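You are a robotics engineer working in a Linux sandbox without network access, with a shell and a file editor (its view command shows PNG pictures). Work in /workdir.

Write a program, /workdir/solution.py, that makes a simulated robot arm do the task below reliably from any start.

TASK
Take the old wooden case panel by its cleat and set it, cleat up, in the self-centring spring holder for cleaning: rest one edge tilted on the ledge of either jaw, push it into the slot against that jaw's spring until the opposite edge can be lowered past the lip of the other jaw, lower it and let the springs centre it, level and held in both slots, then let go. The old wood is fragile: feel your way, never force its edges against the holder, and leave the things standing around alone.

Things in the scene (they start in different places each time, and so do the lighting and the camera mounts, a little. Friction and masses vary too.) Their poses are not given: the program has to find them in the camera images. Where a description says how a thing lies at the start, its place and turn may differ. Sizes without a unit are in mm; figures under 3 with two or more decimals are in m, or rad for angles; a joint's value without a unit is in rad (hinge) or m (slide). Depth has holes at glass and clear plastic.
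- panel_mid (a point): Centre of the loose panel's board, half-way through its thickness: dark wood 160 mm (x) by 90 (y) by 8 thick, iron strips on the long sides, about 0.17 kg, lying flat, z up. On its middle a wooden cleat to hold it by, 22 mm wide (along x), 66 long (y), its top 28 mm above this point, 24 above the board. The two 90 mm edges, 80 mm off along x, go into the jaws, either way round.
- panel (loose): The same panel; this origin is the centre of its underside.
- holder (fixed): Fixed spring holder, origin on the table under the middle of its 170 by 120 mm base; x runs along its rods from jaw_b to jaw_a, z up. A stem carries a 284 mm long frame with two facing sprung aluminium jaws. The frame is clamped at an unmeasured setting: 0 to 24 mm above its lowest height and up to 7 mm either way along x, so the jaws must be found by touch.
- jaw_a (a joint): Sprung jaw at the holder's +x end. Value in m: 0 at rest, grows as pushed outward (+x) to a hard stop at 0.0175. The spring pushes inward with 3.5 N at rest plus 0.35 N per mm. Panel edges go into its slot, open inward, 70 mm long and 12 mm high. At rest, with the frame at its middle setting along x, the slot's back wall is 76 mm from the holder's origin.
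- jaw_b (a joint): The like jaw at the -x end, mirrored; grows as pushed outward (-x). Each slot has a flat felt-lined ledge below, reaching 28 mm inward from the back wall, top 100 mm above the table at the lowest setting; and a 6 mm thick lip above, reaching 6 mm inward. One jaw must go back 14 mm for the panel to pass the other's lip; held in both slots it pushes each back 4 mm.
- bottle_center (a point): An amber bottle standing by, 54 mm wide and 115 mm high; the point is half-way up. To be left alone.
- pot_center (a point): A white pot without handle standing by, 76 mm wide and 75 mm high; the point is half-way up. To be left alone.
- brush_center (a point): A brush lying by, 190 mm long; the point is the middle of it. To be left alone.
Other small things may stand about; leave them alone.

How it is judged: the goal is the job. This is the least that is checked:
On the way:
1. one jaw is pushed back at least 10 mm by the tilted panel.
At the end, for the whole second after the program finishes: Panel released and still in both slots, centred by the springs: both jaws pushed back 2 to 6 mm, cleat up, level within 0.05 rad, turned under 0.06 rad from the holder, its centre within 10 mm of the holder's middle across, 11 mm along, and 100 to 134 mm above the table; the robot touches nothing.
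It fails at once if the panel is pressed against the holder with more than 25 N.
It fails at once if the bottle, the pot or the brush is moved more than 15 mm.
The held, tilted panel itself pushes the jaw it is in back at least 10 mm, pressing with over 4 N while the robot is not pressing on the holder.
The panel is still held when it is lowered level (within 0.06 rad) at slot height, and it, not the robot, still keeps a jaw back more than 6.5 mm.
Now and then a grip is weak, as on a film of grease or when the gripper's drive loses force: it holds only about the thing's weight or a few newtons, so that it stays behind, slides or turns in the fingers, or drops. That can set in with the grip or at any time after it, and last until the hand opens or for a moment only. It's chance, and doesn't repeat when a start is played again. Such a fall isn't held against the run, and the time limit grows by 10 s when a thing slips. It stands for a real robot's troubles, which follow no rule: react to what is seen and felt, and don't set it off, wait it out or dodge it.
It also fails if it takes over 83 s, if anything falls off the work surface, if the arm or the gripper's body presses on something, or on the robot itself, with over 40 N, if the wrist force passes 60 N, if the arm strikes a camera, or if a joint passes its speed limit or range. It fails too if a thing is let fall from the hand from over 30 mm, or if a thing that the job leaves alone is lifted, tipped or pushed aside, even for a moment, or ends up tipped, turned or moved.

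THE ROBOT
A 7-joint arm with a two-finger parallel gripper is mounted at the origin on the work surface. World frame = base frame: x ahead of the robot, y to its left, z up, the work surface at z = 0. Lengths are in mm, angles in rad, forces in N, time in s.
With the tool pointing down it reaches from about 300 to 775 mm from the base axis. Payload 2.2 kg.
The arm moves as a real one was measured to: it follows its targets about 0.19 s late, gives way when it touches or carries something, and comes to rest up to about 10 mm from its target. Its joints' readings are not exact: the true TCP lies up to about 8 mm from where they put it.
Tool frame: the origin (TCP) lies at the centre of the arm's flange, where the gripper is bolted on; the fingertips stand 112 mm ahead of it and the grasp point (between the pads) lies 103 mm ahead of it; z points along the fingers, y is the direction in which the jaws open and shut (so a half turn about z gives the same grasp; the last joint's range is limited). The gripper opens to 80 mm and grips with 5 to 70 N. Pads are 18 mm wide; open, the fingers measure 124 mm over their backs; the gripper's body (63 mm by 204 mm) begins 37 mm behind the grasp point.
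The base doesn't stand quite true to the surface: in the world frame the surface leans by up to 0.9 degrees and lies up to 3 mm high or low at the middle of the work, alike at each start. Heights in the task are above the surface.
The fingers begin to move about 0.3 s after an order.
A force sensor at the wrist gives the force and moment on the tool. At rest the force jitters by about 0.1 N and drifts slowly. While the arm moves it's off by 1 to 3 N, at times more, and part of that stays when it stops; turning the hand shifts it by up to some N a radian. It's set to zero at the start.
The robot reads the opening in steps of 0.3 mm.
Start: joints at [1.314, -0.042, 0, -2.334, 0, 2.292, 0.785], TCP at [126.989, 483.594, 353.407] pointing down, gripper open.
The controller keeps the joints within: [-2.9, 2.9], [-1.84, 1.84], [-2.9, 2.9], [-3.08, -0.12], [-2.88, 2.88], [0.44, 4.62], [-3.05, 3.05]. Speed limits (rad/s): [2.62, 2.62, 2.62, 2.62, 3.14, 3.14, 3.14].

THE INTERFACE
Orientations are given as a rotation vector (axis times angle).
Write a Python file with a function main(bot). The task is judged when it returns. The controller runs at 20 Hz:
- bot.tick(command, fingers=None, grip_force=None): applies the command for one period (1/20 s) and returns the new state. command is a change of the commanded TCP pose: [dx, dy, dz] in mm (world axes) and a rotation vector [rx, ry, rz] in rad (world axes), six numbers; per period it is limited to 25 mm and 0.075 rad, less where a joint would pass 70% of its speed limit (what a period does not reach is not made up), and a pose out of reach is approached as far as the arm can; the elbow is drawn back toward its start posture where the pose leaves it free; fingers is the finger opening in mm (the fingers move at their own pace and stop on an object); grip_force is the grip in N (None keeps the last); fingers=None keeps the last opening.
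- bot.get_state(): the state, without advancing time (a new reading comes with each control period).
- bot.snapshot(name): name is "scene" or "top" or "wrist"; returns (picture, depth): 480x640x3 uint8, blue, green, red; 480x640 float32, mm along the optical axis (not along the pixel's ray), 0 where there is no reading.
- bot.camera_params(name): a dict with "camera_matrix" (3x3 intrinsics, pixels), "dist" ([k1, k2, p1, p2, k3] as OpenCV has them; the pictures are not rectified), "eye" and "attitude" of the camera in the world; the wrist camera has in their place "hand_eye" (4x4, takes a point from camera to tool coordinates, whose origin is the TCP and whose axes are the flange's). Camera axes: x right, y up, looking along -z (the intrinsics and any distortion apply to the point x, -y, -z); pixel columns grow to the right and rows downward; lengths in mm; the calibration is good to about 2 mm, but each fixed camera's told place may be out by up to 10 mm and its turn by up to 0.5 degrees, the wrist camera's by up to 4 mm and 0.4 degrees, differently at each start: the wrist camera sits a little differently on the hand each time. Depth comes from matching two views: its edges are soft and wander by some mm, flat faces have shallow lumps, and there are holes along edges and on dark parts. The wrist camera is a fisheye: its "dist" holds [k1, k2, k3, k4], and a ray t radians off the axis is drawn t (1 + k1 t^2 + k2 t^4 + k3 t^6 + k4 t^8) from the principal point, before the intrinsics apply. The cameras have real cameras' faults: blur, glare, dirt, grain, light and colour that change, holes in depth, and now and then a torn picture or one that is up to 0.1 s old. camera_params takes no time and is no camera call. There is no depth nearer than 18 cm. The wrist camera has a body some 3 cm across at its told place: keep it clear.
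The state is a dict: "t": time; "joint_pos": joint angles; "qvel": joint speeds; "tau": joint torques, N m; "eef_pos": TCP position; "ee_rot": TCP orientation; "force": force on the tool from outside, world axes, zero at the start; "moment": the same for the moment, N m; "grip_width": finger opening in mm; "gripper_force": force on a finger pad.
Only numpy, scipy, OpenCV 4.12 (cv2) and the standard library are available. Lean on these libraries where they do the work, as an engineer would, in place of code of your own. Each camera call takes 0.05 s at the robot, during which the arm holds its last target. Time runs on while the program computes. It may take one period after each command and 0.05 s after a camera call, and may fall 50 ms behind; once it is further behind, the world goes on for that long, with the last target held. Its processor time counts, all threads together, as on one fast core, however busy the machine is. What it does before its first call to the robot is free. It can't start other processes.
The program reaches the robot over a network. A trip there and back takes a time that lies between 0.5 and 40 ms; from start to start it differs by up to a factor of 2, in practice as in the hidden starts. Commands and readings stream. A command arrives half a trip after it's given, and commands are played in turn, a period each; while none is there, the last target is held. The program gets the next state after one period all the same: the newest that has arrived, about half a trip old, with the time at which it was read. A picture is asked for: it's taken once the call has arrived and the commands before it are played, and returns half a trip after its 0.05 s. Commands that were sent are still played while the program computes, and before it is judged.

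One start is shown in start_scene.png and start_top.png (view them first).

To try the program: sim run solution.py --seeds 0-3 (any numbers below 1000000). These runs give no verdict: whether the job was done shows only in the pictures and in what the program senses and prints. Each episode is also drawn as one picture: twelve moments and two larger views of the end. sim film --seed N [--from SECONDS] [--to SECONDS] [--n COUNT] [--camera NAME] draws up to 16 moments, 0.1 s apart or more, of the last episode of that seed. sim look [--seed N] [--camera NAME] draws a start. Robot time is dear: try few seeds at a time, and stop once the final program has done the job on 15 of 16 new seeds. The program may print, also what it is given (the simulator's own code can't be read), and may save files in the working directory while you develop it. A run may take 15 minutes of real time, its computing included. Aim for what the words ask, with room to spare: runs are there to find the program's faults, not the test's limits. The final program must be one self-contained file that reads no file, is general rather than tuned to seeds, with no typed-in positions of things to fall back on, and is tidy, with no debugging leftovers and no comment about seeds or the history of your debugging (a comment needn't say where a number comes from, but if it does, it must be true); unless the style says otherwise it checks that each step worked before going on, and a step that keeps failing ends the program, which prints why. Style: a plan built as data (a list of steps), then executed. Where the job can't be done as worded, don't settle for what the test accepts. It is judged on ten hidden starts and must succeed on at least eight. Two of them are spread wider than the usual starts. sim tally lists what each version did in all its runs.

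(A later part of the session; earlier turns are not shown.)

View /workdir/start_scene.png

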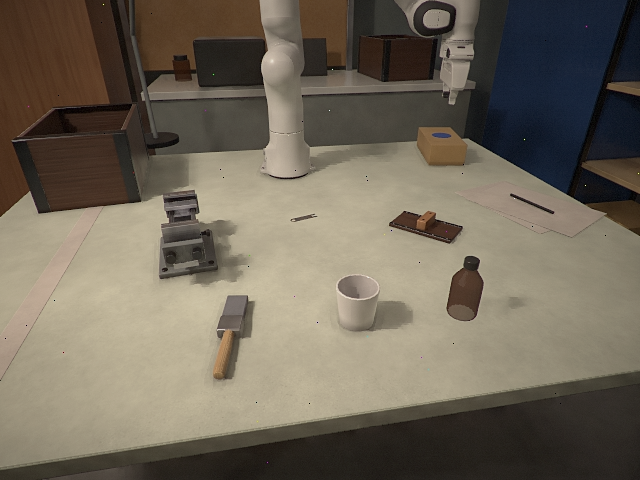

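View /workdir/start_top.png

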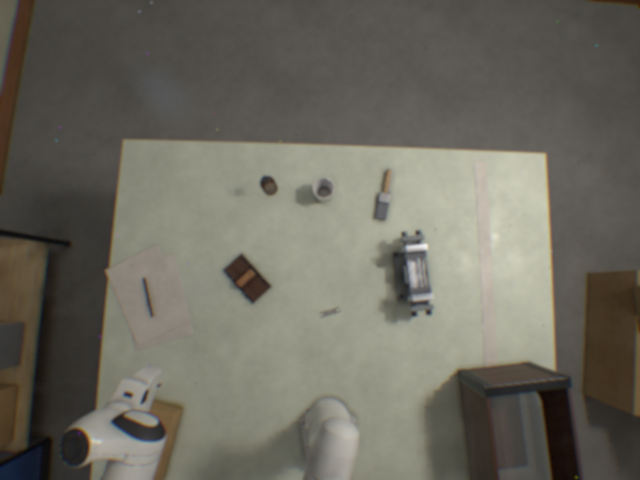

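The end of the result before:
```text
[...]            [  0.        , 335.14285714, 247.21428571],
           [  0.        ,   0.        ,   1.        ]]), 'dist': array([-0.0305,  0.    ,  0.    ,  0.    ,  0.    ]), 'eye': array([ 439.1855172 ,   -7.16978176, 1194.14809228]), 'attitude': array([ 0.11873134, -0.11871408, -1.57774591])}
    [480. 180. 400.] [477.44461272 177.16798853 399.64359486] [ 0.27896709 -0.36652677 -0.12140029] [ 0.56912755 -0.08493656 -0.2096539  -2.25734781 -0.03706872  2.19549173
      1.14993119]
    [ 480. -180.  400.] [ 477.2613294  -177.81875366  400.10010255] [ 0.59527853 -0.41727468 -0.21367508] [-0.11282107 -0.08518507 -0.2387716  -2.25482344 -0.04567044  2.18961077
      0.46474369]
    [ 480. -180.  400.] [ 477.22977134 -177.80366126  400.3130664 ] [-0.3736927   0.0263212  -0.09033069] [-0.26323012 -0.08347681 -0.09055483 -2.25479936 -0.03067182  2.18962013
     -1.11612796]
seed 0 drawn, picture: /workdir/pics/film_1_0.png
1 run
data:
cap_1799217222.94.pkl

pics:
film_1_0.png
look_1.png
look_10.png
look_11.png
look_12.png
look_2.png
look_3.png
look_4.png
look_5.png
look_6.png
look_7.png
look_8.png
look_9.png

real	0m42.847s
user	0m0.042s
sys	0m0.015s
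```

```bash
cd /workdir; cat > dev/util.py <<'E'
import numpy as np, cv2, pickle
from scipy.spatial.transform import Rotation as R
def pose(sh):
    cp=sh['cp']
    if 'hand_eye' in cp:
        Rt=R.from_rotvec(sh['s']['ee_rot']).as_matrix(); H=cp['hand_eye']
        return Rt@H[:3,:3]@np.diag([1,-1,-1]), Rt@H[:3,3]+sh['s']['eef_pos']
    return R.from_rotvec(cp['attitude']).as_matrix()@np.diag([1,-1,-1]), cp['eye']
def cloud(sh):
    cp=sh['cp']; u,v=np.meshgrid(np.arange(640.),np.arange(480.)); p=np.stack([u,v],-1).reshape(-1,1,2)
    n=(cv2.fisheye.undistortPoints if 'hand_eye' in cp else cv2.undistortPoints)(p,cp['camera_matrix'],cp['dist']).reshape(480,640,2)
    P=np.dstack([n,np.ones((480,640))])*sh['d'][...,None]
    Rc,e=pose(sh); P=P@Rc.T+e; P[sh['d']==0]=np.nan
    return P
def zim(z,lo=-10,hi=150):
    im=cv2.applyColorMap(np.clip((np.nan_to_num(z)-lo)/(hi-lo)*255,0,255).astype(np.uint8),cv2.COLORMAP_TURBO); im[np.isnan(z)]=0; return im
E
python3 -c "
import sys,glob;sys.path.insert(0,'dev')
from util import *
D=pickle.load(open(glob.glob('data/cap*')[0],'rb'))
S=D['shots']
a=[np.vstack([S[i]['im'],zim(cloud(S[i])[...,2])]) for i in [0,1,2]]
cv2.imwrite('/tmp/m1.png',np.hstack(a))
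a=[np.vstack([S[i]['im'],zim(cloud(S[i])[...,2])]) for i in [5,7,9]]
cv2.imwrite('/tmp/m2.png',np.hstack(a))
for s,p in D['log'][40:80]: print(round(s['t'],2),(s['eef_pos']-p).round(2),s['force'].round(2),s['moment'].round(3))
"
```

View /tmp/m1.png

View /tmp/m2.png

View /workdir/pics/film_1_0.png

```text
2.39 [-33.02  19.28  -1.92] [-0.03 -1.45 -0.49] [-0.057 -0.023 -0.009]
2.44 [-31.59  17.51  -1.44] [ 0.58  0.47 -1.14] [-0.061 -0.03  -0.011]
2.49 [-29.87  15.72  -1.14] [-0.62 -0.48 -0.49] [-0.062 -0.025 -0.006]
2.54 [-27.9   13.92  -0.93] [-1.11 -0.96  0.35] [-0.048 -0.027 -0.009]
2.59 [-25.68  12.03  -0.76] [-0.32 -1.01  0.18] [-0.05  -0.036 -0.004]
2.64 [-23.23  10.05  -0.69] [ 0.68 -0.83 -0.25] [-0.045 -0.039 -0.016]
2.69 [-20.59   8.05  -0.56] [ 0.22 -0.72 -0.28] [-0.043 -0.02  -0.013]
2.74 [-17.74   5.92  -0.47] [ 1.17  0.42 -1.32] [-0.027 -0.032 -0.011]
2.79 [-14.64   3.6   -0.34] [ 1.1  -0.45 -0.84] [-0.031 -0.039 -0.015]
2.84 [-11.32   1.09  -0.16] [ 0.65 -0.9   0.14] [-0.025 -0.039 -0.013]
2.89 [-8.18 -1.31 -0.06] [ 0.78 -1.58  0.43] [-0.028 -0.044 -0.008]
2.94 [-5.71 -3.11 -0.09] [ 1.43 -0.35 -0.17] [-0.032 -0.04  -0.009]
2.99 [-3.96 -4.29 -0.15] [ 0.66 -1.47  0.03] [-0.034 -0.043 -0.009]
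3.04 [-2.87 -4.78 -0.29] [ 0.67 -0.73  0.2 ] [-0.016 -0.034 -0.011]
3.09 [-2.31 -4.73 -0.42] [ 0.82 -0.16 -0.06] [-0.007 -0.026 -0.004]
3.14 [-2.12 -4.36 -0.55] [ 0.64 -0.59 -0.15] [ 0.004 -0.01  -0.009]
3.19 [-2.12 -3.9  -0.62] [ 0.5  -0.74 -0.08] [ 0.01  -0.006 -0.007]
3.24 [-2.23 -3.4  -0.63] [ 0.54 -0.55 -0.02] [ 0.021 -0.006 -0.009]
3.29 [-2.37 -3.02 -0.69] [ 0.43 -0.41 -0.15] [ 0.028 -0.001 -0.007]
3.34 [-2.47 -2.78 -0.63] [ 0.39 -0.56 -0.16] [ 0.028 -0.001 -0.006]
3.39 [-2.53 -2.7  -0.58] [ 0.32 -0.49  0.04] [ 0.018 -0.004 -0.003]
3.44 [-2.54 -2.67 -0.52] [ 0.33 -0.46  0.02] [ 0.022  0.004 -0.004]
3.49 [-2.54 -2.71 -0.5 ] [ 0.3  -0.34 -0.11] [ 0.029 -0.001 -0.004]
3.54 [-2.54 -2.76 -0.45] [ 0.33 -0.5  -0.24] [ 0.014  0.001 -0.003]
3.59 [-2.51 -2.88 -0.41] [ 0.22 -0.34 -0.04] [ 0.012  0.001 -0.003]
3.64 [-2.52 -2.9  -0.36] [ 0.22 -0.55 -0.28] [ 0.012 -0.002 -0.005]
3.69 [-2.5  -2.94 -0.33] [ 0.34 -0.52 -0.13] [ 0.018  0.004 -0.004]
3.74 [-2.51 -2.95 -0.33] [ 0.23 -0.55 -0.15] [ 0.014  0.005 -0.004]
3.79 [-2.52 -2.93 -0.3 ] [ 0.32 -0.5  -0.06] [ 0.015  0.003 -0.009]
3.84 [-2.51 -2.91 -0.31] [ 0.32 -0.5  -0.1 ] [ 0.016  0.002 -0.003]
3.89 [-2.53 -2.89 -0.32] [ 0.32 -0.45 -0.23] [ 0.01   0.002 -0.007]
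3.94 [-2.53 -2.88 -0.34] [ 0.24 -0.38 -0.28] [ 0.019 -0.001  0.003]
3.99 [-2.54 -2.84 -0.32] [ 0.32 -0.3  -0.07] [ 0.015 -0.001  0.   ]
4.04 [-2.54 -2.83 -0.34] [ 0.31 -0.39 -0.06] [ 0.016  0.003 -0.001]
4.09 [-2.56 -2.83 -0.36] [ 0.28 -0.37 -0.12] [ 0.025  0.002 -0.003]
4.28 [-2.54 -2.4  -0.36] [ 0.37 -0.42 -0.17] [ 0.019  0.    -0.004]
4.33 [-2.53 -1.15 -0.36] [ 0.25 -0.43 -0.1 ] [ 0.012 -0.002 -0.004]
4.38 [-2.51  0.8  -0.4 ] [ 0.16 -0.36 -0.2 ] [ 0.027  0.004 -0.004]
4.43 [-2.46  3.46 -0.37] [ 0.11 -0.19 -0.16] [ 0.034 -0.006 -0.004]
4.48 [-2.33  6.54 -0.39] [ 0.28  0.02 -0.31] [0.046 0.005 0.005]
```

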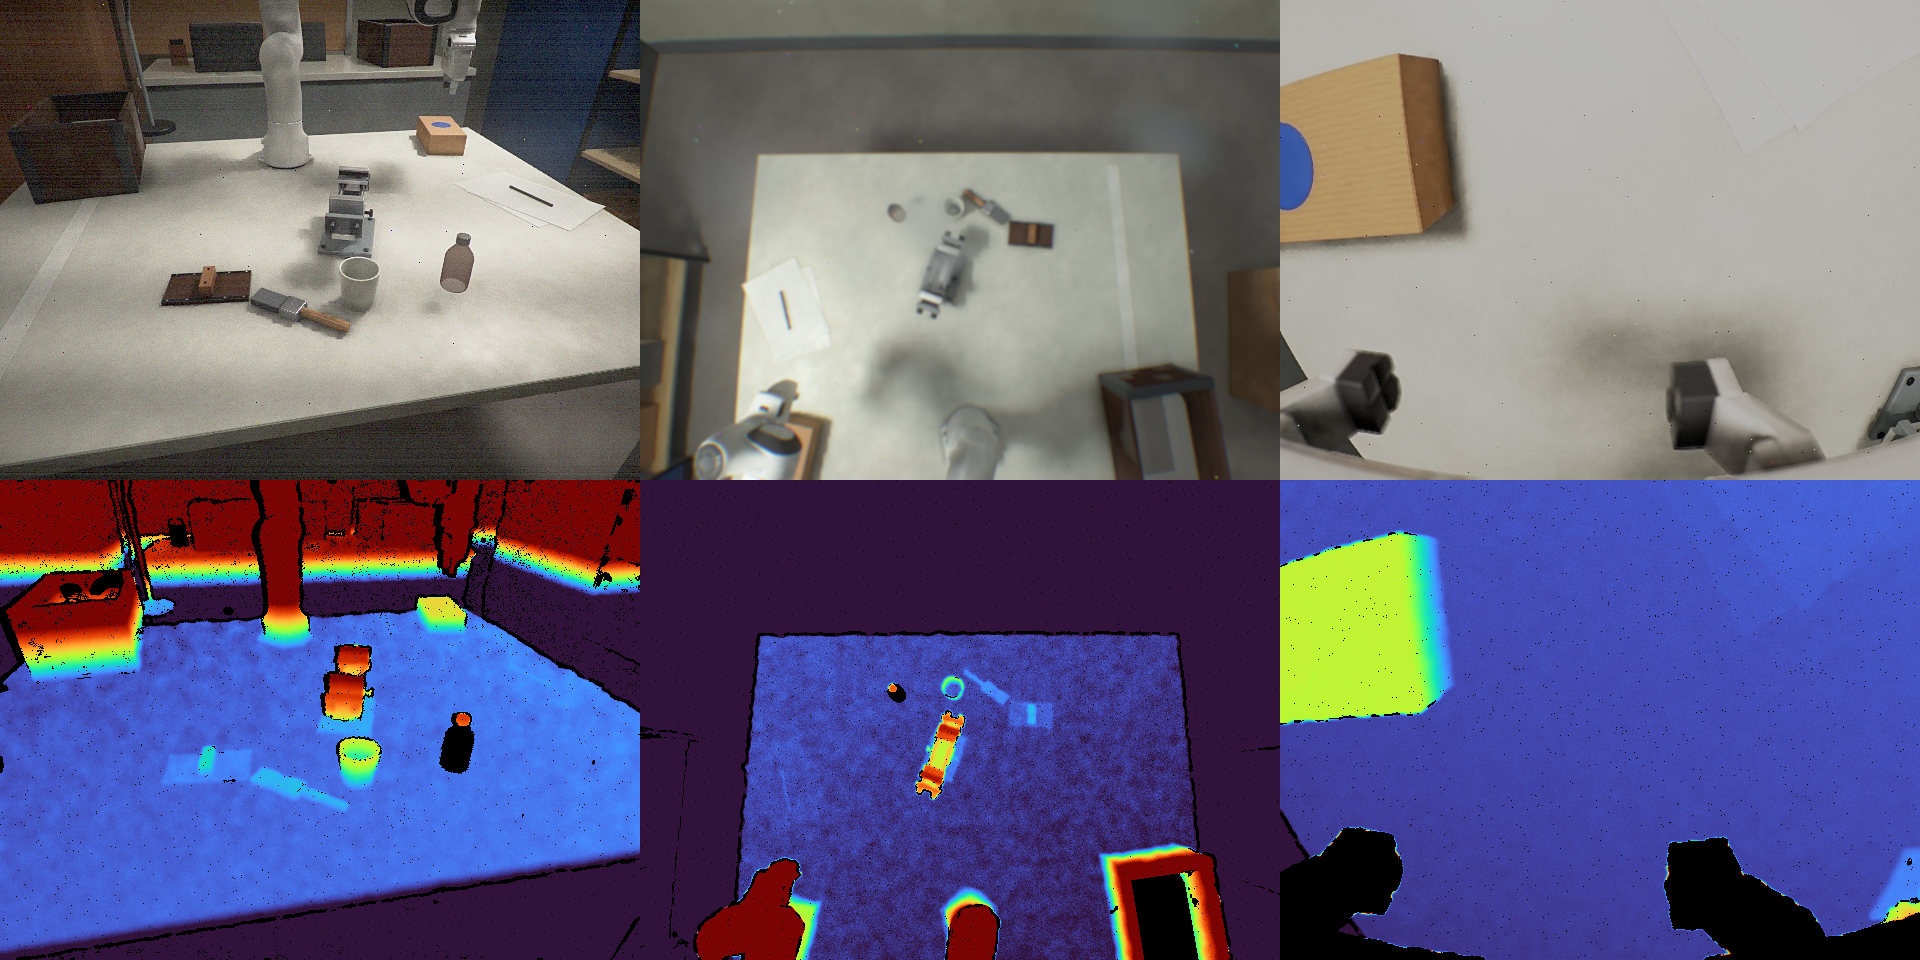

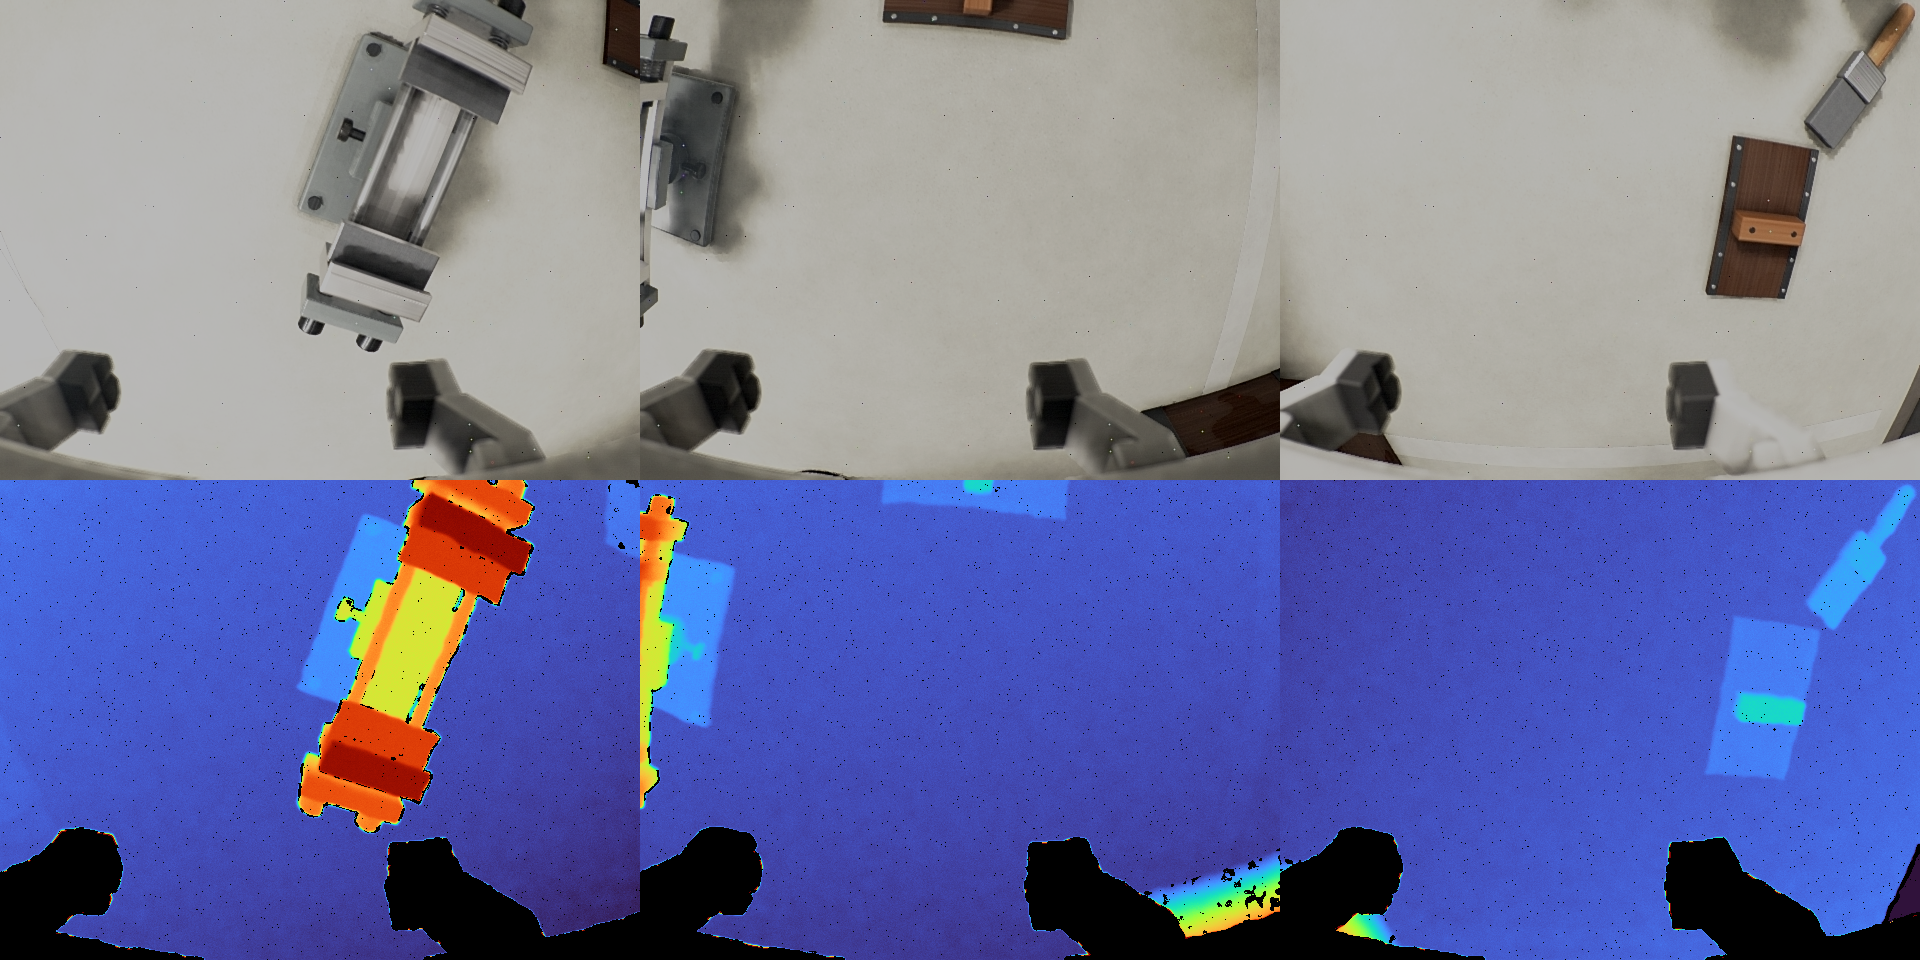

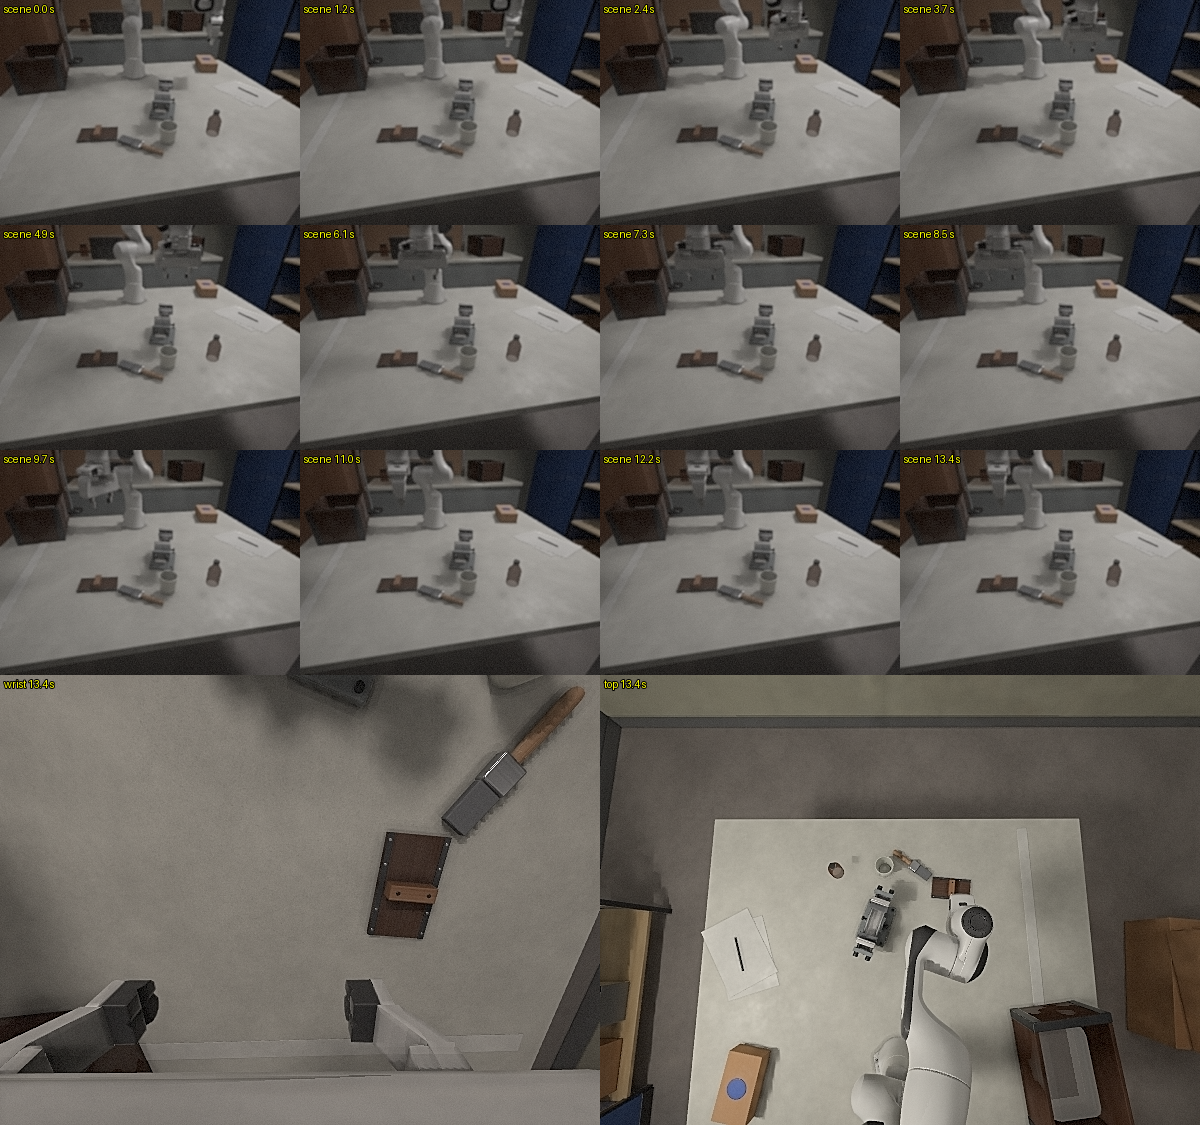

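```bash
cd /workdir; cat > /tmp/a.py <<'E'
import sys,glob;sys.path.insert(0,'dev')
from util import *
D=pickle.load(open(glob.glob('data/cap*')[0],'rb'))
S=D['shots']
def plane(P):
    m=np.abs(P[:,2]-np.median(P[:,2]))<12
    for t in (6,4,3):
        A=np.c_[P[:,:2]-[500,0],np.ones(len(P))]; c=np.linalg.lstsq(A[m],P[m,2],rcond=None)[0]; r=P[:,2]-A@c; m=abs(r)<t
    return c,r,r[m].std()
for i in [0,1,4,5,6,7,9]:
    P=cloud(S[i]).reshape(-1,3); P=P[~np.isnan(P[:,2])]; P=P[(P[:,0]>250)&(P[:,0]<850)&(abs(P[:,1])<450)]
    c,r,sd=plane(P); print(S[i]['name'],c,sd)
    if i in(1,5):
        Q=np.c_[P[:,:2],r]; m=(r>90)&(np.linalg.norm(P[:,:2]-[500,90],axis=1)<200); 
        c0=Q[m,:2].mean(0); w,v=np.linalg.eigh(np.cov(Q[m,:2].T)); ax=v[:,1]*np.sign(v[0,1]); print(c0,np.arctan2(ax[1],ax[0]))
        L=np.c_[(Q[:,:2]-c0)@ax,(Q[:,:2]-c0)@[-ax[1],ax[0]],r]; L=L[(abs(L[:,0])<190)&(abs(L[:,1])<80)]
        im=np.full((1300,1520,3),255,np.uint8)
        for k in range(-180,181,20):
            cv2.line(im,(760+4*k,0),(760+4*k,1300),(220,220,220)); cv2.putText(im,str(k),(760+4*k,12),0,.4,(0,0,0))
        for k in range(0,161,10):
            cv2.line(im,(0,1280-4*k),(1520,1280-4*k),(220,220,220)); cv2.putText(im,str(k),(0,1280-4*k),0,.4,(0,0,0))
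        col=zim(L[None,:,2])[0]
        for p,cc in zip(L,col):
            cv2.circle(im,(int(760+4*p[0]),int(340-4*p[1])),1 if i==5 else 4,tuple(map(int,cc)),-1)
            if abs(p[1])<40: cv2.circle(im,(int(760+4*p[0]),int(1280-4*p[2])),0 if i==5 else 1,(0,0,0),-1)
        cv2.imwrite(f'/tmp/h{i}.png',im)
E
python3 /tmp/a.py
```

View /tmp/h5.png

```text
scene [2.47371997e-03 8.28986826e-03 9.73915300e+00] 1.312129648695772
top [ 0.00794378  0.00415309 -1.16324719] 1.5943944887959807
[516.99864465  92.4971268 ] -0.34782425101895964
top [ 0.0084433   0.00380011 -1.1727234 ] 1.594348216624723
wrist [0.01628961 0.00953674 3.88427945] 0.819054461976485
[513.9238328   91.39382908] -0.36123274994946086
wrist [0.01632299 0.00958127 3.90540773] 0.8205113397728867
wrist [1.46632714e-02 3.04578065e-03 5.30020789e+00] 0.8155083365028263
wrist [ 0.01115853 -0.00632841  3.65017816] 0.8219175002493426
```

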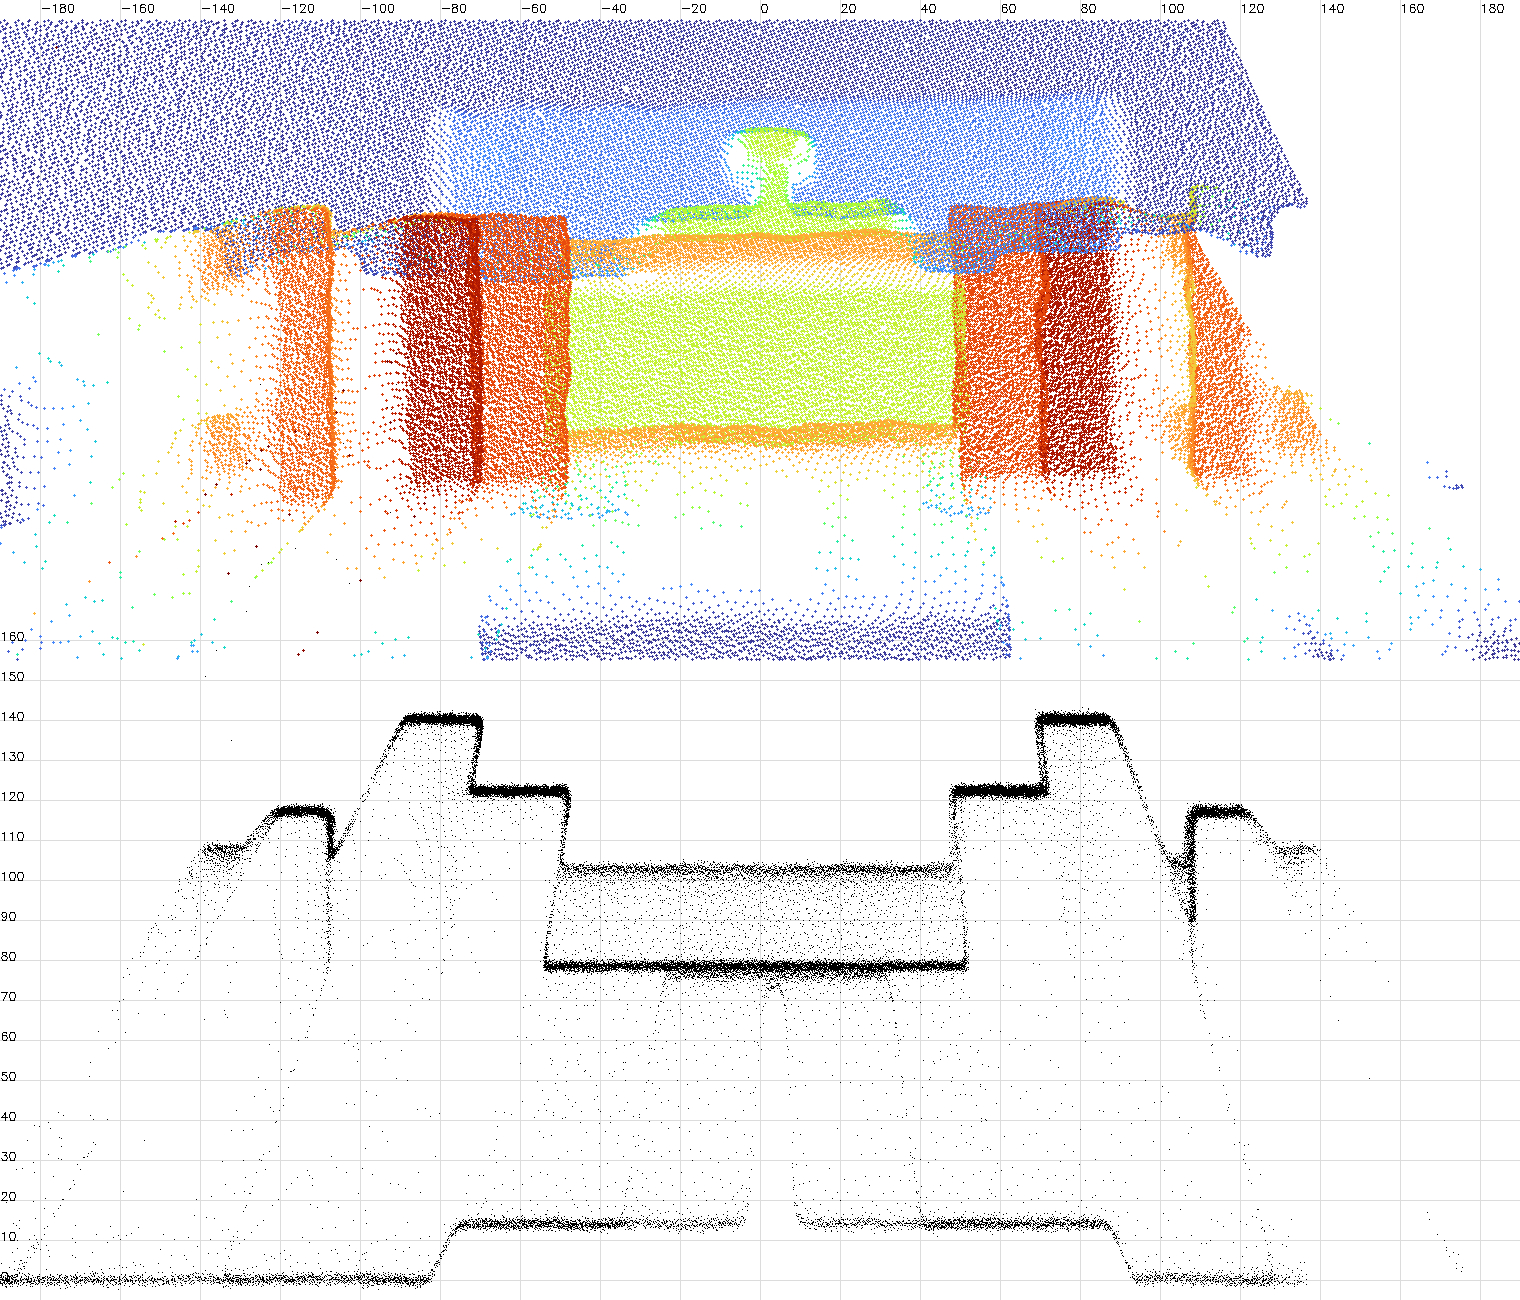

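```bash
cd /workdir; cat > dev/p1_head.py <<'E'
"""Set the case panel, cleat up, into the self-centring spring holder.

The cameras give the places of panel and holder; ledge, back wall and spring
travel are then found by touch. Lengths are in mm, angles in rad, forces in N.
Poses are 4x4 matrices in the world frame.

Panel frame: origin under the middle of the board, x along it, z out of the cleat.
Holder frame: origin midway between the jaws at ledge height, x toward the jaw
that is pushed back (the "near" jaw), z up.
"""
from collections import deque, namedtuple

import cv2
import numpy as np
from scipy.spatial.transform import Rotation

cv2.setNumThreads(1)

# Panel, holder and hand.
HALF_LENGTH, HALF_WIDTH, BOARD, CLEAT_TOP = 80.0, 45.0, 8.0, 32.0
CLEAT_WIDTH, CLEAT_LENGTH = 22.0, 66.0
WALL, JAW_TOP = 76.0, 18.0
FINGERTIP = 112.0
DT = 0.05

WORK_AREA = np.array([[180.0, -520.0], [880.0, 520.0]])


class StepFailed(Exception):
    """A step's check did not hold."""


class PanelSlipped(StepFailed):
    """The panel has moved in the fingers or has left them."""


# ---------------------------------------------------------------- geometry

def pose(position=(0, 0, 0), rotvec=(0, 0, 0)):
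    T = np.eye(4)
    T[:3, :3] = Rotation.from_rotvec(rotvec).as_matrix()
    T[:3, 3] = position
    return T


def shift(x=0.0, y=0.0, z=0.0):
    return pose((x, y, z))


def turn(x=0.0, y=0.0, z=0.0):
    return pose(rotvec=(x, y, z))


def inv(T):
    return np.linalg.inv(T)


def apply(T, points):
    return points @ T[:3, :3].T + T[:3, 3]


def difference(goal, start):
    """The move from start to goal: translation and rotation vector, world axes."""
    rotation = Rotation.from_matrix(goal[:3, :3] @ start[:3, :3].T)
    return np.r_[goal[:3, 3] - start[:3, 3], rotation.as_rotvec()]


def moved(T, move):
    result = turn(*move[3:]) @ T
    result[:3, 3] = T[:3, 3] + move[:3]
    return result


def heading(T):
    return np.arctan2(T[1, 0], T[0, 0])


# ---------------------------------------------------------------- vision

def pixel_rays(params):
    """Ray of every pixel, scaled to unit depth, in the camera's axes."""
    pixels = np.dstack(np.meshgrid(np.arange(640.0), np.arange(480.0))).reshape(-1, 1, 2)
    model = cv2.fisheye if "hand_eye" in params else cv2
    flat = model.undistortPoints(pixels, params["camera_matrix"], params["dist"]).reshape(480, 640, 2)
    return np.dstack([flat[..., 0], -flat[..., 1], -np.ones((480, 640))])


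def fit_plane(points, tolerances):
    """Frame whose xy plane fits the points, dropping outliers in stages."""
    rows = np.c_[points[:, :2], np.ones(len(points))]
    rest = points[:, 2] - np.median(points[:, 2])
    for tolerance in tolerances:
        keep = np.abs(rest) < tolerance
        if keep.sum() < 30:
            raise StepFailed("no flat face where one was expected")
        a, b, c = np.linalg.lstsq(rows[keep], points[keep, 2], rcond=None)[0]
        rest = points[:, 2] - rows @ (a, b, c)
    return pose((0, 0, c), (np.arctan(b), -np.arctan(a), 0))


def in_work_area(points):
    return points[np.all((points[:, :2] > WORK_AREA[0]) & (points[:, :2] < WORK_AREA[1]), axis=1)]


def find_table(points):
    return fit_plane(points[np.abs(points[:, 2]) < 30][::5], (12, 6, 4, 3))


def height_map(points, corner, size, cell):
    """Highest point over each cell of a grid, with small gaps filled; NaN where unseen."""
    shape = np.ceil(np.asarray(size) / cell).astype(int)
    index = np.floor((points[:, :2] - corner) / cell).astype(int)
    inside = np.all((index >= 0) & (index < shape), axis=1)
    heights = np.full(shape[::-1], -1e3, np.float32)
    np.maximum.at(heights, (index[inside, 1], index[inside, 0]), points[inside, 2].astype(np.float32))
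    heights = np.where(heights > -1e3, heights, cv2.morphologyEx(heights, cv2.MORPH_CLOSE, np.ones((3, 3))))
    return np.where(heights > -1e3, heights, np.nan)


def patch(mask, corner, cell):
    """Centre, direction of the long side, length and width of a rectangular patch of cells."""
    xy = (np.argwhere(mask)[:, ::-1] + 0.5) * cell + corner
    if len(xy) < 12:
        raise StepFailed("a face that should be in view is not")
    spread, axes = np.linalg.eigh(np.cov(xy.T))
    width, length = np.sqrt(12 * np.abs(spread))
    return xy.mean(axis=0), np.arctan2(axes[1, 1], axes[0, 1]), length, width


def face(points, level, tolerance, corner, size, cell):
    """The largest patch of a window that lies at the given level."""
    heights = height_map(points[np.abs(points[:, 2] - level) < tolerance], corner, size, cell)
    mask = cv2.morphologyEx(np.isfinite(heights).astype(np.uint8), cv2.MORPH_OPEN, np.ones((3, 3)))
    _, labels, stats, _ = cv2.connectedComponentsWithStats(mask)
    areas = np.r_[-1, stats[1:, cv2.CC_STAT_AREA]]
    return patch((labels == areas.argmax()) & (mask > 0), corner, cell)


def spot_holder(points, table):
    """Rough pose of the holder: two tall blocks in line with nothing tall beside them."""
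    cell = 4.0
    heights = np.nan_to_num(height_map(apply(inv(table), points), WORK_AREA[0], np.ptp(WORK_AREA, axis=0), cell))
    tall = cv2.copyMakeBorder(((heights > 88) & (heights < 155)).astype(np.float32), *[36] * 4, cv2.BORDER_CONSTANT)
    u, v = np.meshgrid(*[np.arange(-36, 37) * cell] * 2)
    best = (-1.0,)
    for yaw in np.arange(0, np.pi, 0.05):
        x, y = np.abs(u * np.cos(yaw) + v * np.sin(yaw)), np.abs(v * np.cos(yaw) - u * np.sin(yaw))
        blocks = (x > 48) & (x < 122) & (y < 35)
        beside = (x < 122) & (y > 40) & (y < 60) | (x < 40) & (y < 15)
        template = (blocks / blocks.sum() - beside / beside.sum()).astype(np.float32)
        _, score, _, place = cv2.minMaxLoc(cv2.matchTemplate(tall, template, cv2.TM_CCORR))
        best = max(best, (score, yaw, place))
    score, yaw, place = best
    if score < 0.5:
        raise StepFailed("the holder is not in view")
    return table @ pose((*((np.array(place) + 0.5) * cell + WORK_AREA[0]), 112.0), (0, 0, yaw))


def fit_holder(points, guess):
    """Pose of the holder from a close view of its two jaw tops."""
    holder = guess
    for margin in (14.0, 6.0):
        local = apply(inv(holder), points)
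        local = local[(np.abs(np.abs(local[:, 0]) - 80) < 10 + margin) & (np.abs(local[:, 1]) < 35 + margin)]
        local = local[np.abs(local[:, 2] - JAW_TOP) < 30]
        if len(local) < 500:
            raise StepFailed("the jaws are not in view")
        level = np.median(local[local[:, 2] > np.percentile(local[:, 2], 95) - 6, 2])
        tops = [face(local, level, 4.0, (x - 30, -55), (60, 110), 1.0) for x in (-80, 80)]
        span = tops[1][0] - tops[0][0]
        holder = holder @ pose((*(tops[0][0] + span / 2), level - JAW_TOP), (0, 0, np.arctan2(span[1], span[0])))
    if abs(np.linalg.norm(span) - 160) > 6 or any(abs(top[2] - 70) > 8 for top in tops):
        raise StepFailed("the jaws do not look as they should")
    return holder


def fit_panel(points, guess, cell):
    """Pose of the panel near a guess, and the share of its board found in place."""
    panel = guess
    points = points[np.linalg.norm(points - guess[:3, 3], axis=1) < 130]
    for tolerances in ((25, 10, 5, 3), (5, 3)):
        local = apply(inv(panel), points)
        x, y = np.abs(local[:, :2].T)
        board = local[(x > 18) & (x < 66) & (y < 34) & (local[:, 2] > -30)]
        if len(board) < 60:
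            raise StepFailed("the board is not in view")
        panel = panel @ fit_plane(board, tolerances) @ shift(z=-BOARD)
        centre, angle, length, width = face(apply(inv(panel), points), CLEAT_TOP, 7.0, (-30, -50), (60, 100), cell)
        panel = panel @ pose((*centre, 0), (0, 0, angle % np.pi - np.pi / 2))
    if abs(length - CLEAT_LENGTH) > 14 or abs(width - CLEAT_WIDTH) > 9:
        raise StepFailed("the cleat does not look as it should")
    local = apply(inv(panel), points)
    x, y = np.abs(local[:, :2].T)
    flat = np.abs(local[:, 2] - BOARD) < 4
    inside = (x > 18) & (x < 68) & (y < 38) & (local[:, 2] > -30)
    beside = (x < 80) & (y > 52) & (y < 64)
    return panel, flat[inside].sum() / max(inside.sum(), 1) - flat[beside].sum() / max(beside.sum(), 1)


def find_panel(points, table, cell):
    """Pose of the panel, flat or tilted: a narrow ridge with a board round it."""
    corner = WORK_AREA[0]
    heights = np.nan_to_num(height_map(apply(inv(table), points), corner, np.ptp(WORK_AREA, axis=0), cell))
    disc = cv2.getStructuringElement(cv2.MORPH_ELLIPSE, (int(40 / cell) | 1,) * 2)
    ridges = (cv2.morphologyEx(heights, cv2.MORPH_TOPHAT, disc) > 14).astype(np.uint8)
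    count, labels, stats, _ = cv2.connectedComponentsWithStats(cv2.morphologyEx(ridges, cv2.MORPH_OPEN, np.ones((3, 3))))
    best, best_score = None, 0.65
    for label in range(1, count):
        if not 600 < stats[label, cv2.CC_STAT_AREA] * cell ** 2 < 3200:
            continue
        try:
            centre, angle, _, _ = patch(labels == label, corner, cell)
            base = np.median(heights[labels == label]) - CLEAT_TOP
            panel, score = fit_panel(points, table @ pose((*centre, base), (0, 0, angle + np.pi / 2)), cell)
        except StepFailed:
            continue
        if score > best_score:
            best, best_score = panel, score
    if best is None:
        raise StepFailed("the panel is not in view with its cleat up")
    return best

E
cat > /tmp/a.py <<'E'
import sys,glob,time;sys.path.insert(0,'dev')
import util,pickle
from p1_head import *
np.set_printoptions(precision=3,suppress=True)
D=pickle.load(open(glob.glob('data/cap*')[0],'rb'))
S=D['shots']
def pts(i):
    P=util.cloud(S[i]).reshape(-1,3); return in_work_area(P[~np.isnan(P[:,2])])
def sh(T): return T[:3,3],heading(T),T[:3,2]
for i in (0,1,3,4):
    t=time.time();P=pts(i);tb=find_table(P)
    try: H=spot_holder(P,tb);print(sh(H),time.time()-t)
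    except StepFailed as e: print(e)
    try: print(sh(find_panel(P,tb,4.)),time.time()-t)
    except StepFailed as e: print(e)
for i in (5,6):
    t=time.time();print(sh(fit_holder(pts(i),H)),time.time()-t)
for i in (9,10):
    t=time.time();P=pts(i);print(sh(find_panel(P,find_table(P),2.)),time.time()-t)
E
python3 /tmp/a.py
```

```text
(array([525.732,  85.074, 122.504]), np.float64(2.800002161511401), array([-0.002, -0.008,  1.   ])) 0.46785616874694824
(array([ 654.956, -225.333,    8.278]), np.float64(-1.681930491909062), array([ 0.012, -0.004,  1.   ])) 0.5993914604187012
(array([521.128,  93.523, 111.339]), np.float64(2.7999811764707596), array([-0.008, -0.004,  1.   ])) 0.358081579208374
(array([ 665.827, -222.909,   -0.883]), np.float64(-1.5329906223689103), array([0.003, 0.004, 1.   ])) 0.4466743469238281
(array([533.689,  81.071, 122.387]), np.float64(2.8000007007448677), array([-0.003, -0.008,  1.   ])) 0.2360539436340332
the panel is not in view with its cleat up
(array([521.055,  93.568, 111.407]), np.float64(2.799979349391957), array([-0.008, -0.004,  1.   ])) 0.1700429916381836
(array([ 669.567, -222.391,   -0.431]), np.float64(-1.5974637909542468), array([-0.029, -0.009,  1.   ])) 0.21431589126586914
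(array([513.368,  90.219, 126.993]), np.float64(2.799606578882187), array([-0.008, -0.004,  1.   ])) 0.09745240211486816
(array([513.326,  90.281, 127.044]), np.float64(2.80284392470575), array([-0.008, -0.004,  1.   ])) 0.09261274337768555
(array([ 663.279, -229.148,    6.796]), np.float64(-1.6731702284482959), array([-0.009,  0.007,  1.   ])) 0.187669038772583
(array([ 664.26 , -229.947,    6.921]), np.float64(-1.6577862592180186), array([-0.016,  0.006,  1.   ])) 0.19984841346740723
```

```bash
cd /workdir; cat > dev/rec.py <<'E'

# ---- development recorder
import pickle as _pk, time as _tm, traceback as _tb
_main = main
class _Rec:
    def __init__(s, b): s.b=b; s.log=[]; s.shots=[]; s.tag=''; s.notes={}
    def tick(s, c, fingers=None, grip_force=None):
        st=s.b.tick(c, fingers, grip_force); s.log.append(dict(st, cmd=np.array(c), tag=s.tag, fingers=fingers)); return st
    def get_state(s): return s.b.get_state()
    def camera_params(s,n): return s.b.camera_params(n)
    def snapshot(s,n):
        im,d=s.b.snapshot(n); s.shots.append(dict(name=n,im=im,d=d,cp=s.b.camera_params(n),s=s.b.get_state(),tag=s.tag)); return im,d
def main(bot):
    r=_Rec(bot); np.set_printoptions(precision=3,suppress=True,linewidth=160)
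    name=f'/workdir/data/r_{_tm.time():.2f}.pkl'
    try: _main(r)
    except Exception: print(_tb.format_exc())
    finally:
        print('saved',name); _pk.dump(dict(log=r.log,shots=r.shots,notes=r.notes),open(name,'wb'))
E
cat > dev/x1.py <<'E'
class Arm:
    def __init__(s,bot):
        s.bot=bot; s.rays={n:pixel_rays(bot.camera_params(n)) for n in('top','wrist')}
        s.state=bot.get_state(); s.cmd=s.tool.copy(); s.goal=s.cmd.copy(); s.trim=np.zeros(6)
    @property
    def tool(s): return pose(s.state['eef_pos'],s.state['ee_rot'])
    def step(s,T,**k):
        s.goal=T; c=moved(T,s.trim); s.state=s.bot.tick(difference(c,s.cmd),**k); s.cmd=c
    def wait(s,t,**k):
        for _ in range(round(t/DT)): s.step(s.goal,**k)
    def move(s,T,v=250,w=1.2,**k):
        a=s.goal; d=difference(T,a); n=int(max(np.linalg.norm(d[:3])/v*1.5,np.linalg.norm(d[3:])/w*1.5,0.5)/DT)
        for u in np.arange(1,n+1)/n: s.step(moved(a,d*u*u*(3-2*u)),**k)
    def settle(s,t=1.0):
        s.wait(.4)
        for _ in range(round(t/DT)):
            s.trim+=0.12*difference(s.goal,s.tool); s.step(s.goal)
        print('settle',difference(s.goal,s.tool),s.trim)
    def cloud(s,n):
        im,d=s.bot.snapshot(n); cp=s.bot.camera_params(n); s.state=s.bot.get_state()
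        T=s.tool@cp['hand_eye'] if n=='wrist' else pose(cp['eye'],cp['attitude'])
        return in_work_area(apply(T,(s.rays[n]*d[...,None])[d>0]))
GRIP=shift(z=BOARD+FINGERTIP+3)@turn(z=np.pi/2)@turn(x=np.pi)
def down(T,z): return pose((T[0,3],T[1,3],z),(0,0,heading(T)+np.pi/2))@turn(x=np.pi)
def fwd(T): return T if T[0,0]>0 else T@turn(z=np.pi)
def main(bot):
    a=Arm(bot); P=a.cloud('top'); tb=find_table(P); H=fwd(spot_holder(P,tb)); Pn=fwd(find_panel(P,tb,4.))
    bot.tag='toH'; a.move(down(H,380)); a.wait(.6); P=a.cloud('wrist'); H=fit_holder(P,H); print(H,find_table(P))
    bot.tag='toP'; a.move(down(Pn,310),fingers=50); a.wait(.6); P=a.cloud('wrist'); Pn=fwd(find_panel(P,find_table(P),2.)); print(Pn)
    bot.notes.update(H=H,Pn=Pn)
    bot.tag='down'; a.move(Pn@shift(z=10)@GRIP); a.settle()
    bot.tag='touch'; f0=a.state['force'][2]
    for i in range(80):
        a.step(a.goal@shift(z=.4))
        if a.state['force'][2]-f0>5: break
    a.wait(.5); print('touch',(inv(Pn)@a.tool)[:3,3])
    T=a.goal.copy(); T[2,3]=a.tool[2,3]+3; a.move(T); a.settle(.5)
    bot.tag='grip'; a.wait(1.5,fingers=0,grip_force=40); print(a.state['grip_width'],a.state['gripper_force']); bot.snapshot('wrist')
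    bot.tag='lift'; a.move(shift(z=15)@a.goal);a.wait(.6); bot.snapshot('wrist'); a.move(shift(z=160)@a.goal); a.wait(.5); bot.snapshot('wrist')
    th=.23
    def at(x,z,t): return H@shift(x,0,z)@turn(y=t)@shift(-80)@GRIP
    bot.tag='carry'; a.move(at(58,45,th)); a.move(at(58,10,th)); a.settle(); bot.snapshot('wrist'); bot.snapshot('scene')
    bot.tag='ledge'; f0=a.state['force'][2]; z=10
    while z>-12 and a.state['force'][2]-f0<3:
        z-=.25; a.step(at(58,z,th))
    a.wait(.6); bot.snapshot('wrist')
    e=(inv(H)@a.tool@inv(GRIP)@shift(80))[:3,3]; print('ledge',z,e); z=(z+e[2])/2+.5
    a.move(at(58,z,th)); a.wait(.5)
    bot.tag='push'; x=58; f0=a.state['force'].copy()
    while x<115 and -(a.state['force']-f0)@H[:3,0]<13:
        x+=.3; a.step(at(x,z,th))
    a.wait(.7); bot.snapshot('wrist')
    bot.tag='back'
    for i in range(8): x-=.3; a.step(at(x,z,th))
    a.wait(.6)
    bot.tag='lower'; t=th
    while t>0 and abs(a.state['force'][2]-f0[2])<8:
        t-=.003; a.step(at(x,z,t))
    a.wait(.7); bot.snapshot('wrist')
    if t<0.01:
        bot.tag='centre'
        while -(a.state['force']-f0)@H[:3,0]>0 and x>70: x-=.3; a.step(at(x,z,t))
        a.wait(.7); bot.snapshot('wrist')
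        bot.tag='open'; a.wait(1.,fingers=50); a.move(down(H,380)); a.wait(.6); P=a.cloud('wrist'); print(inv(H)@find_panel(P,tb,2.))
E
cat dev/p1_head.py dev/x1.py dev/rec.py > dev/run.py; sim run dev/run.py --seeds 1
```

```text
seed 1: ran (1.71 s, 0.33 s of it while the program computed)
  peaks (forces smoothed over 0.04 s; joint_speed as a share of its limit): {'wrist_N': 0.06, 'joint_speed': 0.0}
  printed:
    Traceback (most recent call last):
      File "/workdir/dev/run.py", line 302, in main
        try: _main(r)
             ~~~~~^^^
      File "/workdir/dev/run.py", line 249, in main
        a=Arm(bot); P=a.cloud('top'); tb=find_table(P); H=fwd(spot_holder(P,tb)); Pn=fwd(find_panel(P,tb,4.))
                                                                                         ~~~~~~~~~~^^^^^^^^^
      File "/workdir/dev/run.py", line 220, in find_panel
        raise StepFailed("the panel is not in view with its cleat up")
    program.StepFailed: the panel is not in view with its cleat up
    
    saved /workdir/data/r_1799217513.39.pkl
1 run
```

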